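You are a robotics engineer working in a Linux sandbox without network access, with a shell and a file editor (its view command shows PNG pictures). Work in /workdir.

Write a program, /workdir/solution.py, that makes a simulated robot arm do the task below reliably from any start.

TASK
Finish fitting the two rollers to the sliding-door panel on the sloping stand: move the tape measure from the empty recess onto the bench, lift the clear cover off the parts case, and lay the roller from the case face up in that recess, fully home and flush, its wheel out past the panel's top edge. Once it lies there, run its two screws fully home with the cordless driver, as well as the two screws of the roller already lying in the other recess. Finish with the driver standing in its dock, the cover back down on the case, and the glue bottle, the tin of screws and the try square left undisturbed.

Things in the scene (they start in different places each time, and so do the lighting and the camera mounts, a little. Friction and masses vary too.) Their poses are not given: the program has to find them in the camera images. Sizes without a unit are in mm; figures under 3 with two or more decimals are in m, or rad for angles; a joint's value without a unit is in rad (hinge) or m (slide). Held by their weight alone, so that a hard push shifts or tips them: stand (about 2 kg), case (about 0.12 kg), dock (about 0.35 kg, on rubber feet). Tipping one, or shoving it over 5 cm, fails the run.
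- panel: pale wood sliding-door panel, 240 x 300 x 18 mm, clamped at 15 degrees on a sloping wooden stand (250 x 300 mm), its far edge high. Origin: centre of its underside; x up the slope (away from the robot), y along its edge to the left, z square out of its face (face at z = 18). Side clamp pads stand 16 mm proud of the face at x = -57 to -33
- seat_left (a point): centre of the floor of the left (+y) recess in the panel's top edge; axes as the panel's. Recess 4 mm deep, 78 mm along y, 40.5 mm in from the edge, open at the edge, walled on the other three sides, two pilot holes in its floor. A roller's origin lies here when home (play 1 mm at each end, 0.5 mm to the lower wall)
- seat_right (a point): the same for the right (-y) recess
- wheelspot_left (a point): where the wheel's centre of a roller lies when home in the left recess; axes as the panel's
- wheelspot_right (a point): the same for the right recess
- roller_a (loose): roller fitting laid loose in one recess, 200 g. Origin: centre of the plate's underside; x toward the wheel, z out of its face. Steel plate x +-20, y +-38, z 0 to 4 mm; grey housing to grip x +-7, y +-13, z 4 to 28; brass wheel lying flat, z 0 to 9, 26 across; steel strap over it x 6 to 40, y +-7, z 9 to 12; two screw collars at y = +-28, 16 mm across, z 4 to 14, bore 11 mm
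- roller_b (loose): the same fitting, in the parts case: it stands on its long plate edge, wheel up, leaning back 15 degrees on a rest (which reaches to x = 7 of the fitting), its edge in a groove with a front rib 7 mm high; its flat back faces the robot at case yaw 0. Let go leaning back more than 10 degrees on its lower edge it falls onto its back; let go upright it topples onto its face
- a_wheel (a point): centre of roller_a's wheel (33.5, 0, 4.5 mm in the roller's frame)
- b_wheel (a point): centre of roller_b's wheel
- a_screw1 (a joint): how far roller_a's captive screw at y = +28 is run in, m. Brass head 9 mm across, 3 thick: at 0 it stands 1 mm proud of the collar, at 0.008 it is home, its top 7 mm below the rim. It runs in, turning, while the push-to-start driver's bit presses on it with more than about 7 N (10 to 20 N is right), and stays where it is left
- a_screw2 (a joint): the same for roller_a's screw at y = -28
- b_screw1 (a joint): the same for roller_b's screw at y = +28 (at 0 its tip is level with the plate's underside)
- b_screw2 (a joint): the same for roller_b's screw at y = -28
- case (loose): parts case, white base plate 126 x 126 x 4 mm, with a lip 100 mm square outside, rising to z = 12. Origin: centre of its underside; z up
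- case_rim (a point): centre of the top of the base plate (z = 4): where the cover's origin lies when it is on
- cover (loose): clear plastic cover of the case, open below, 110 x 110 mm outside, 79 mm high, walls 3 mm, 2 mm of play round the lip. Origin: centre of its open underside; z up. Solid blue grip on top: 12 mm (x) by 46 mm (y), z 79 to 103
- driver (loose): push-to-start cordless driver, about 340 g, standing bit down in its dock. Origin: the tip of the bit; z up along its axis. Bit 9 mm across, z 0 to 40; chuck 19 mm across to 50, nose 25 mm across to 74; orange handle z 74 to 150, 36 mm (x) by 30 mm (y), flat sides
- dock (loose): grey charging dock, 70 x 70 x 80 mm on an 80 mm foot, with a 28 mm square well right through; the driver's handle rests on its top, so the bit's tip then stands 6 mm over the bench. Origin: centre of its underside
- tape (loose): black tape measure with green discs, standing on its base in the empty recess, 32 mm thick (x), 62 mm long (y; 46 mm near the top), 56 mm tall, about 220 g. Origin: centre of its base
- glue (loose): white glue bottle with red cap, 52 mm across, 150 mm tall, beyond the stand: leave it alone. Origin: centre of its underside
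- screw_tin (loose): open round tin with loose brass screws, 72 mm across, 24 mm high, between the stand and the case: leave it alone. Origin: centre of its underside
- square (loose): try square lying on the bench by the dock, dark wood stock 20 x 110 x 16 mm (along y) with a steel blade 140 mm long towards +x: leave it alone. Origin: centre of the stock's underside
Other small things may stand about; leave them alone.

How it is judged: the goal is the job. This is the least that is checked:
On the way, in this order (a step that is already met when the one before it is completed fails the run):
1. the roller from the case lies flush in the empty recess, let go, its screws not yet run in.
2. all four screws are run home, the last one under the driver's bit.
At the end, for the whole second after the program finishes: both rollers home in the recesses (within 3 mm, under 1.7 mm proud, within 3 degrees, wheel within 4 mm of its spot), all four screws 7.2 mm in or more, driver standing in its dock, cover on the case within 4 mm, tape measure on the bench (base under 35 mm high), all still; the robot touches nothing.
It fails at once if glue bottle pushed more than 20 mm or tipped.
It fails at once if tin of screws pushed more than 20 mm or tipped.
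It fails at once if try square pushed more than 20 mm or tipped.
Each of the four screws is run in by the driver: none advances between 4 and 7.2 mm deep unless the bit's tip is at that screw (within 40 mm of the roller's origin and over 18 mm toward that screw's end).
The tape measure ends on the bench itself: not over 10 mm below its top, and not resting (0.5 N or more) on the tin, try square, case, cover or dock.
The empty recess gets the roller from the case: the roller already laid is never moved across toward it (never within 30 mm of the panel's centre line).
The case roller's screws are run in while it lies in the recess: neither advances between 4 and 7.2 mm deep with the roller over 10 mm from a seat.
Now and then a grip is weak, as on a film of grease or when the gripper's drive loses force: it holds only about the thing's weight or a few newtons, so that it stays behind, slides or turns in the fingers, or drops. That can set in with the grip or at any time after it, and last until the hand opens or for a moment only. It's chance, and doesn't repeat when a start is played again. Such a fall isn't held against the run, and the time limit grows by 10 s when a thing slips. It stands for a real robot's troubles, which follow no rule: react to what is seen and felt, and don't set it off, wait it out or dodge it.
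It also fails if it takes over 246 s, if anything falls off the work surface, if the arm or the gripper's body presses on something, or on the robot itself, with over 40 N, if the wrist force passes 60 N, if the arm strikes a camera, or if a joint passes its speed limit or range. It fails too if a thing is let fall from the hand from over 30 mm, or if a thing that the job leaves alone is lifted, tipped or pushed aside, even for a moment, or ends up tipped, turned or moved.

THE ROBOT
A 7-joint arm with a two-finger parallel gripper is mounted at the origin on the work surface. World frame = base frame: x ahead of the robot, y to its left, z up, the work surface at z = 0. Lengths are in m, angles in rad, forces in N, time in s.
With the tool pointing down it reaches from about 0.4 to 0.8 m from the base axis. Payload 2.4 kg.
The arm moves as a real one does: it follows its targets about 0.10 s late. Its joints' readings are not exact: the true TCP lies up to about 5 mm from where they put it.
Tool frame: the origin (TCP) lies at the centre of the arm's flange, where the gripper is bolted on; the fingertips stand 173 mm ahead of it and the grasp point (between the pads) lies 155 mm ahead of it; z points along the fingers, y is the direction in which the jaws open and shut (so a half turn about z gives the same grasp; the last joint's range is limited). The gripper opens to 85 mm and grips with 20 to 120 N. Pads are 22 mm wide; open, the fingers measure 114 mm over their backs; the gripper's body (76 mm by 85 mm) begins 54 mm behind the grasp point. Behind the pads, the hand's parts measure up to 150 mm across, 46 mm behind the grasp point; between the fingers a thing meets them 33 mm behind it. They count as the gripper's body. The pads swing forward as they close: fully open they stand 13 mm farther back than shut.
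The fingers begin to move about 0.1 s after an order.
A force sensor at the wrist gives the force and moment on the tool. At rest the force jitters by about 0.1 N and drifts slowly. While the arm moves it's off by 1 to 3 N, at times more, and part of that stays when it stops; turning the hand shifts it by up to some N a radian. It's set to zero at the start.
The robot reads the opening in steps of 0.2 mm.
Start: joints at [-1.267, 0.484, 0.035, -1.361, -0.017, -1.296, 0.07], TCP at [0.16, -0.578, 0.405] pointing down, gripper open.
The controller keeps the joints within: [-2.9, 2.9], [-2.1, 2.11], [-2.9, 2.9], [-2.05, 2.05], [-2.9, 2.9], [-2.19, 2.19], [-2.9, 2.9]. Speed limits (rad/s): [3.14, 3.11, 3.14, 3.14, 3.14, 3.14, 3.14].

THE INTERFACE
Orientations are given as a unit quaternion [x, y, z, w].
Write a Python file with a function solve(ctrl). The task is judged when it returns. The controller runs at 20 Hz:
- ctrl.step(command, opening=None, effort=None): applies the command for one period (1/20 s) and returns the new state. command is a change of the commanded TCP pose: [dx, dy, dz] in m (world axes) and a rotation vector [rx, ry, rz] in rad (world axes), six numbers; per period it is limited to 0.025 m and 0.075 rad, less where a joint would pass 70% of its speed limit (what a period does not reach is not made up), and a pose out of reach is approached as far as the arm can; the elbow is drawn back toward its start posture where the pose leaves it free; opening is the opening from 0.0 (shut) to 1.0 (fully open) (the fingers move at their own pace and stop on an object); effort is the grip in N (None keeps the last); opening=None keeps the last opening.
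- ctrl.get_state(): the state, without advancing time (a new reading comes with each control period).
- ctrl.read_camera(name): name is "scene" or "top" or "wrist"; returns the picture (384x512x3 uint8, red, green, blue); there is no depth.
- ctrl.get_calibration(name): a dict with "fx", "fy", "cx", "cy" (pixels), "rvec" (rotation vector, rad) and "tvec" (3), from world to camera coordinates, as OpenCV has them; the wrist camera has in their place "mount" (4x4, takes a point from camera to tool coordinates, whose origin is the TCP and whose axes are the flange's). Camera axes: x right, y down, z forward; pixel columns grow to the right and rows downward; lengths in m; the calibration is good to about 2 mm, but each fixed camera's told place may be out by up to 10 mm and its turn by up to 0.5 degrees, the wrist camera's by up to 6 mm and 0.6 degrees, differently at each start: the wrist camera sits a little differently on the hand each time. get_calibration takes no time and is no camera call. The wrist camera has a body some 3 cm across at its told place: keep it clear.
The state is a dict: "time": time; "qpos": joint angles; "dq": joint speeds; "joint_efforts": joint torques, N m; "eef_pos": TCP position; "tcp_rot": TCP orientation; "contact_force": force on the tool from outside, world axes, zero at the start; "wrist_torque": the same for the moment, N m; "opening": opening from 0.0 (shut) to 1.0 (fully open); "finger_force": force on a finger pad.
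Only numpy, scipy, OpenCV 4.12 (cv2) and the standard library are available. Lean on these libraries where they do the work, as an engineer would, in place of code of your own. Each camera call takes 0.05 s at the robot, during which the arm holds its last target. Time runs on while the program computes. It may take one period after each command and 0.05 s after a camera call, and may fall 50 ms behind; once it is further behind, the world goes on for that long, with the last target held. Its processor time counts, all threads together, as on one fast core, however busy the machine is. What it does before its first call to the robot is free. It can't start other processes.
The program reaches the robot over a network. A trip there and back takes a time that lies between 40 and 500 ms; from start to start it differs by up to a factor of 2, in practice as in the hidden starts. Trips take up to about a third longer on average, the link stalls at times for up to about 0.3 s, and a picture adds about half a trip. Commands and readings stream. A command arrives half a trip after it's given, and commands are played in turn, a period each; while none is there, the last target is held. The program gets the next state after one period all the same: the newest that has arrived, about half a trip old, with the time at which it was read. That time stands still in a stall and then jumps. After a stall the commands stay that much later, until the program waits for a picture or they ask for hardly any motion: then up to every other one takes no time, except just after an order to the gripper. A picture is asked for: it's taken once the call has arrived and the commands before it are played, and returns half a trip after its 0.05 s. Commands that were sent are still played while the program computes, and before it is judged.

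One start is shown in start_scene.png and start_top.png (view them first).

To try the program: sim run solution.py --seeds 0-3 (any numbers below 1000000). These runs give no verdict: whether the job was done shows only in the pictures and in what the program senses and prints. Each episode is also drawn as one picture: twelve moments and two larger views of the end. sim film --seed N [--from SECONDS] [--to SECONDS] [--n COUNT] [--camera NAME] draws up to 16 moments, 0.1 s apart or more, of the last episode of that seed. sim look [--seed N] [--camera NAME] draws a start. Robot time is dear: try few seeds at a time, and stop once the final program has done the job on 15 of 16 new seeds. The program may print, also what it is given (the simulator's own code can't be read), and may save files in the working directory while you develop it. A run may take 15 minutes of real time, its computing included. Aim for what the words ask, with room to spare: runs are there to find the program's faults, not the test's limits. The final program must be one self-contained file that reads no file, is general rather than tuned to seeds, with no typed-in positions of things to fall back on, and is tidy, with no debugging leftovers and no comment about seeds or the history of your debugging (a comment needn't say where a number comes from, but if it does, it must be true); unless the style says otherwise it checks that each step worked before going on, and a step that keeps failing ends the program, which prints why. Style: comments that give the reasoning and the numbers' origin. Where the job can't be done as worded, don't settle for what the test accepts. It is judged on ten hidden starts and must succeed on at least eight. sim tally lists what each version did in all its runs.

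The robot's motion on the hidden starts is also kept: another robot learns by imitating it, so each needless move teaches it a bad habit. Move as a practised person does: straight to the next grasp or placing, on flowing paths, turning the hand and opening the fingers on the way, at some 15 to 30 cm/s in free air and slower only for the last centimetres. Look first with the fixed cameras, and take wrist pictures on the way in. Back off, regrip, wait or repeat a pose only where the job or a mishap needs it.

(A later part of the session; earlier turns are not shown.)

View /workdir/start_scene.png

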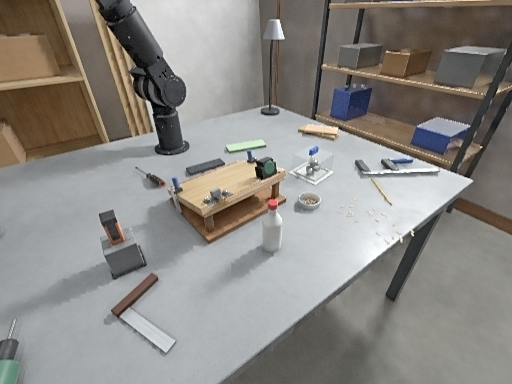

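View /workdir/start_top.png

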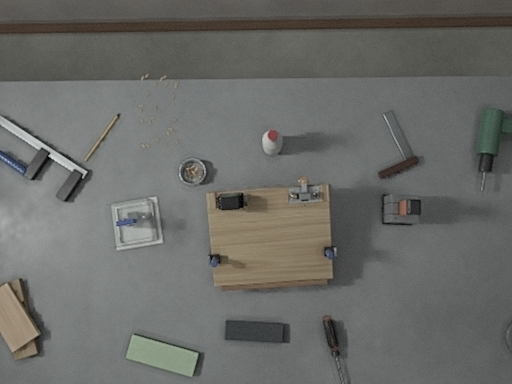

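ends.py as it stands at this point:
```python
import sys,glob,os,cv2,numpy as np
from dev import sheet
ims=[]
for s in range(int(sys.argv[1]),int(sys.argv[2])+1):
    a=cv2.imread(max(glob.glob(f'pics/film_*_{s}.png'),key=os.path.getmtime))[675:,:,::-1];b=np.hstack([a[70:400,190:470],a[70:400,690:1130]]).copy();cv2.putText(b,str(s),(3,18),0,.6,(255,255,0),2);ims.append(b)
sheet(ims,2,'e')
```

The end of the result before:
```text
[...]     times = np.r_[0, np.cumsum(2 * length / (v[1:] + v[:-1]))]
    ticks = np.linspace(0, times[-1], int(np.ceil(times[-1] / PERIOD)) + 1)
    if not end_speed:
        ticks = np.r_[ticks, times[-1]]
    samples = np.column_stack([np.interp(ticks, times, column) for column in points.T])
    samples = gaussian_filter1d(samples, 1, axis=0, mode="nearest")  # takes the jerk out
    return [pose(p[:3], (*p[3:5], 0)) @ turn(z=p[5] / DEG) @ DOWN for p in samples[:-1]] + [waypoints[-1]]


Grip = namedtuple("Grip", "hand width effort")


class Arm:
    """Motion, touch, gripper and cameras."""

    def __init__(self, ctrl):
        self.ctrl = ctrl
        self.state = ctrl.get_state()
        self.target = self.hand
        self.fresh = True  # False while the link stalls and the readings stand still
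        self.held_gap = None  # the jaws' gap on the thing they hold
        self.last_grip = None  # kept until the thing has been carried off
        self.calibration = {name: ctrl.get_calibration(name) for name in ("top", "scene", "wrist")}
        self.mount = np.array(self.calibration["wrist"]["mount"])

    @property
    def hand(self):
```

```bash
cd /workdir && export OPENBLAS_NUM_THREADS=1 && python3 ends.py 200 207 && cp pics/e.png pics/e200.png; sim run solution.py --seeds 208-215 > f208.txt; grep -v drawn f208.txt | sed 's/(forces.*limit)//'; python3 ends.py 208 215; sim tally | tail -30
```

View /workdir/pics/e200.png

View /workdir/pics/e.png

```text
seed 208: ran (70.53 s, 0.39 s of it while the program computed)
  peaks : {'wrist_N': 18.08, 'joint_speed': 0.4}
  printed:
    at 31.1 s the grip went weak: gripping again
    screw 1 stopped 7.9 mm in
    screw 2 stopped 7.9 mm in
    screw 3 stopped 7.7 mm in
    screw 4 stopped 7.8 mm in
    Done: both rollers are screwed home, the driver is docked and the case is covered.
seed 209: ran (69.86 s, 0.42 s of it while the program computed)
  peaks : {'wrist_N': 18.57, 'joint_speed': 0.4}
  printed:
    screw 1 stopped 7.9 mm in
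    screw 2 stopped 7.9 mm in
    screw 3 stopped 7.8 mm in
    screw 4 stopped 7.9 mm in
    at 62.3 s the grip went weak: gripping again
    Done: both rollers are screwed home, the driver is docked and the case is covered.
seed 210: ran (69.39 s, 0.36 s of it while the program computed)
  peaks : {'wrist_N': 18.27, 'joint_speed': 0.41}
  printed:
    screw 1 stopped 7.9 mm in
    screw 2 stopped 8.1 mm in
    screw 3 stopped 8.1 mm in
    screw 4 stopped 8.0 mm in
    Done: both rollers are screwed home, the driver is docked and the case is covered.
seed 211: ran (67.72 s, 0.46 s of it while the program computed)
  peaks : {'wrist_N': 17.82, 'joint_speed': 0.41}
  printed:
    screw 1 stopped 7.9 mm in
    screw 2 stopped 7.9 mm in
    screw 3 stopped 7.7 mm in
    screw 4 stopped 7.8 mm in
    Done: both rollers are screwed home, the driver is docked and the case is covered.
seed 212: ran (65.13 s, 0.42 s of it while the program computed)
  peaks : {'wrist_N': 18.01, 'joint_speed': 0.41}
  printed:
    screw 1 stopped 7.8 mm in
    screw 2 stopped 7.9 mm in
    screw 3 stopped 7.6 mm in
    screw 4 stopped 7.8 mm in
    Done: both rollers are screwed home, the driver is docked and the case is covered.
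seed 213: ran (66.73 s, 0.48 s of it while the program computed)
  peaks : {'wrist_N': 14.56, 'joint_speed': 0.43}
  printed:
    screw 1 stopped 7.9 mm in
    screw 2 stopped 7.8 mm in
    screw 3 stopped 7.5 mm in
    screw 4 stopped 7.7 mm in
    Done: both rollers are screwed home, the driver is docked and the case is covered.
seed 214: ran (76.64 s, 0.48 s of it while the program computed)
  peaks : {'wrist_N': 19.88, 'joint_speed': 0.42}
  printed:
    screw 1 stopped 7.8 mm in
    screw 2 stopped 7.8 mm in
    screw 3 stopped 7.5 mm in
    screw 4 stopped 7.7 mm in
    cover_case, try 1, at 63.1 s: the cover caught on the lip
    Done: both rollers are screwed home, the driver is docked and the case is covered.
seed 215: ran (67.33 s, 0.47 s of it while the program computed)
  peaks : {'wrist_N': 14.23, 'joint_speed': 0.4}
  printed:
    screw 1 stopped 7.9 mm in
    screw 2 stopped 7.8 mm in
    screw 3 stopped 7.5 mm in
    screw 4 stopped 7.7 mm in
    Done: both rollers are screwed home, the driver is docked and the case is covered.
8 run
versions 1-4: 22 runs
version 5, trial.py: 2 runs, on seeds 0-1; peak wrist force 16 N, highest fall 0 mm, largest shift of a thing to be left alone 0 mm
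version 6, trial.py: 1 runs, on seeds 2; peak wrist force 1 N, highest fall 0 mm, largest shift of a thing to be left alone 0 mm
version 7, trial.py: 4 runs, on seeds 0-3; peak wrist force 23 N, highest fall 0 mm, largest shift of a thing to be left alone 0 mm
version 8, trial.py: 8 runs, on seeds 4-11; peak wrist force 21 N, highest fall 0 mm, largest shift of a thing to be left alone 0 mm
version 9, trial.py: 4 runs, on seeds 0-3; peak wrist force 64 N, highest fall 134 mm, largest shift of a thing to be left alone 60 mm
version 10, trial.py: 4 runs, on seeds 0-3; peak wrist force 17 N, highest fall 98 mm, largest shift of a thing to be left alone 60 mm
version 11, trial.py: 4 runs, on seeds 0-3; peak wrist force 18 N, highest fall 68 mm, largest shift of a thing to be left alone 185 mm
version 12, trial.py: 4 runs, on seeds 0-3; peak wrist force 36 N, highest fall 122 mm, largest shift of a thing to be left alone 0 mm
version 13, trial.py: 2 runs, on seeds 3,5; peak wrist force 26 N, highest fall 12 mm, largest shift of a thing to be left alone 0 mm
version 14, solution.py: 8 runs, on seeds 100-107; peak wrist force 26 N, highest fall 0 mm, largest shift of a thing to be left alone 0 mm
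version 15, trial.py: 2 runs, on seeds 103,105; peak wrist force 21 N, highest fall 0 mm, largest shift of a thing to be left alone 0 mm
version 16, solution.py as it stands: 16 runs, on seeds 200-215; peak wrist force 32 N, highest fall 0 mm, largest shift of a thing to be left alone 0 mm
```

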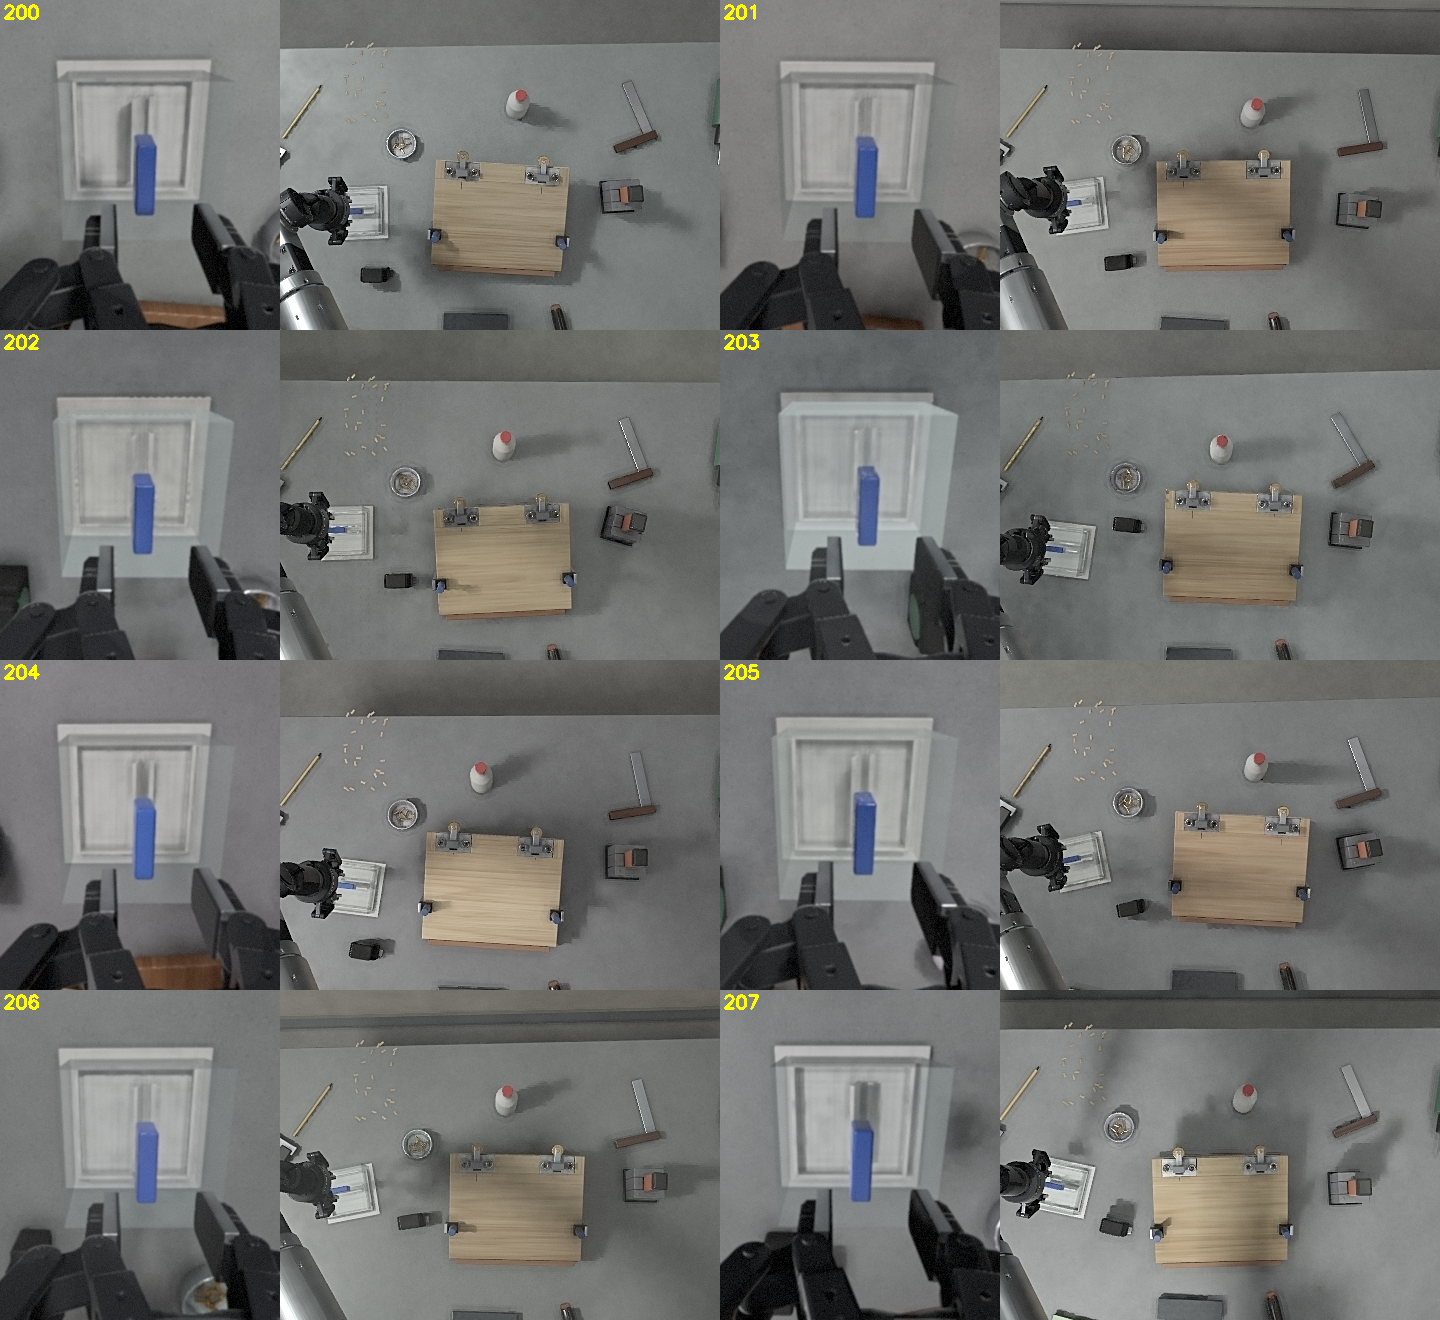

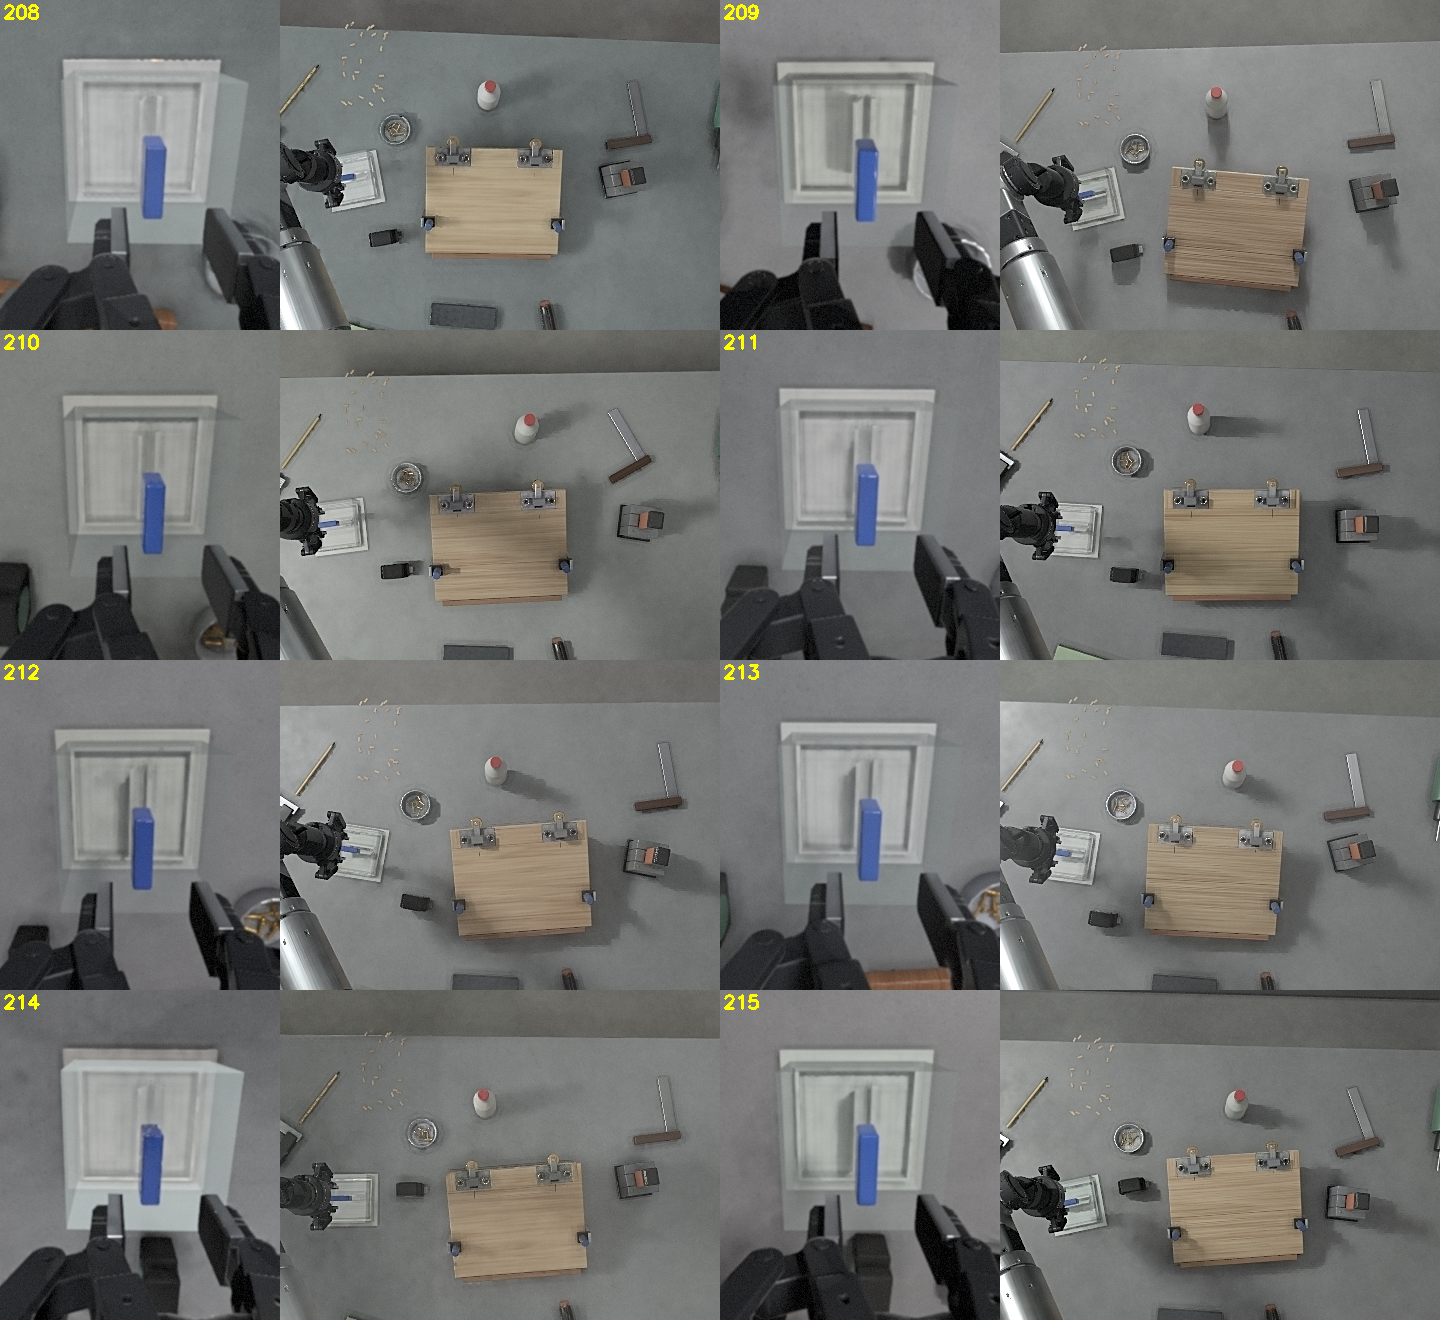

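```bash
cd /workdir && sim film --seed 214 --from 58.5 --to 66 --n 12 --camera wrist; cp "$(ls -t pics/*.png | head -1)" pics/v.png; md5sum solution.py; grep -n -i -E "seed|#D|open\(|pickle|debug" solution.py; wc -l solution.py
```

View /workdir/pics/v.png

```text
picture: /workdir/pics/part_2_214.png
a30e0de8ea91d6a895fb4897b82f4fbd  solution.py
1346 solution.py
```

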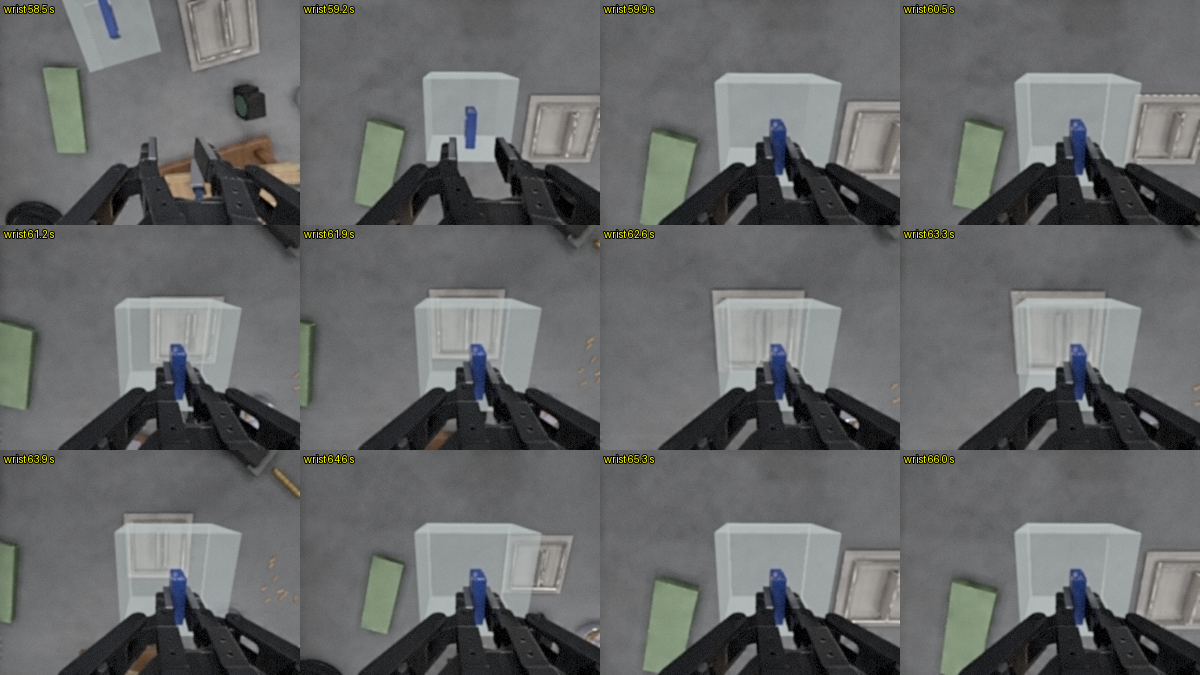

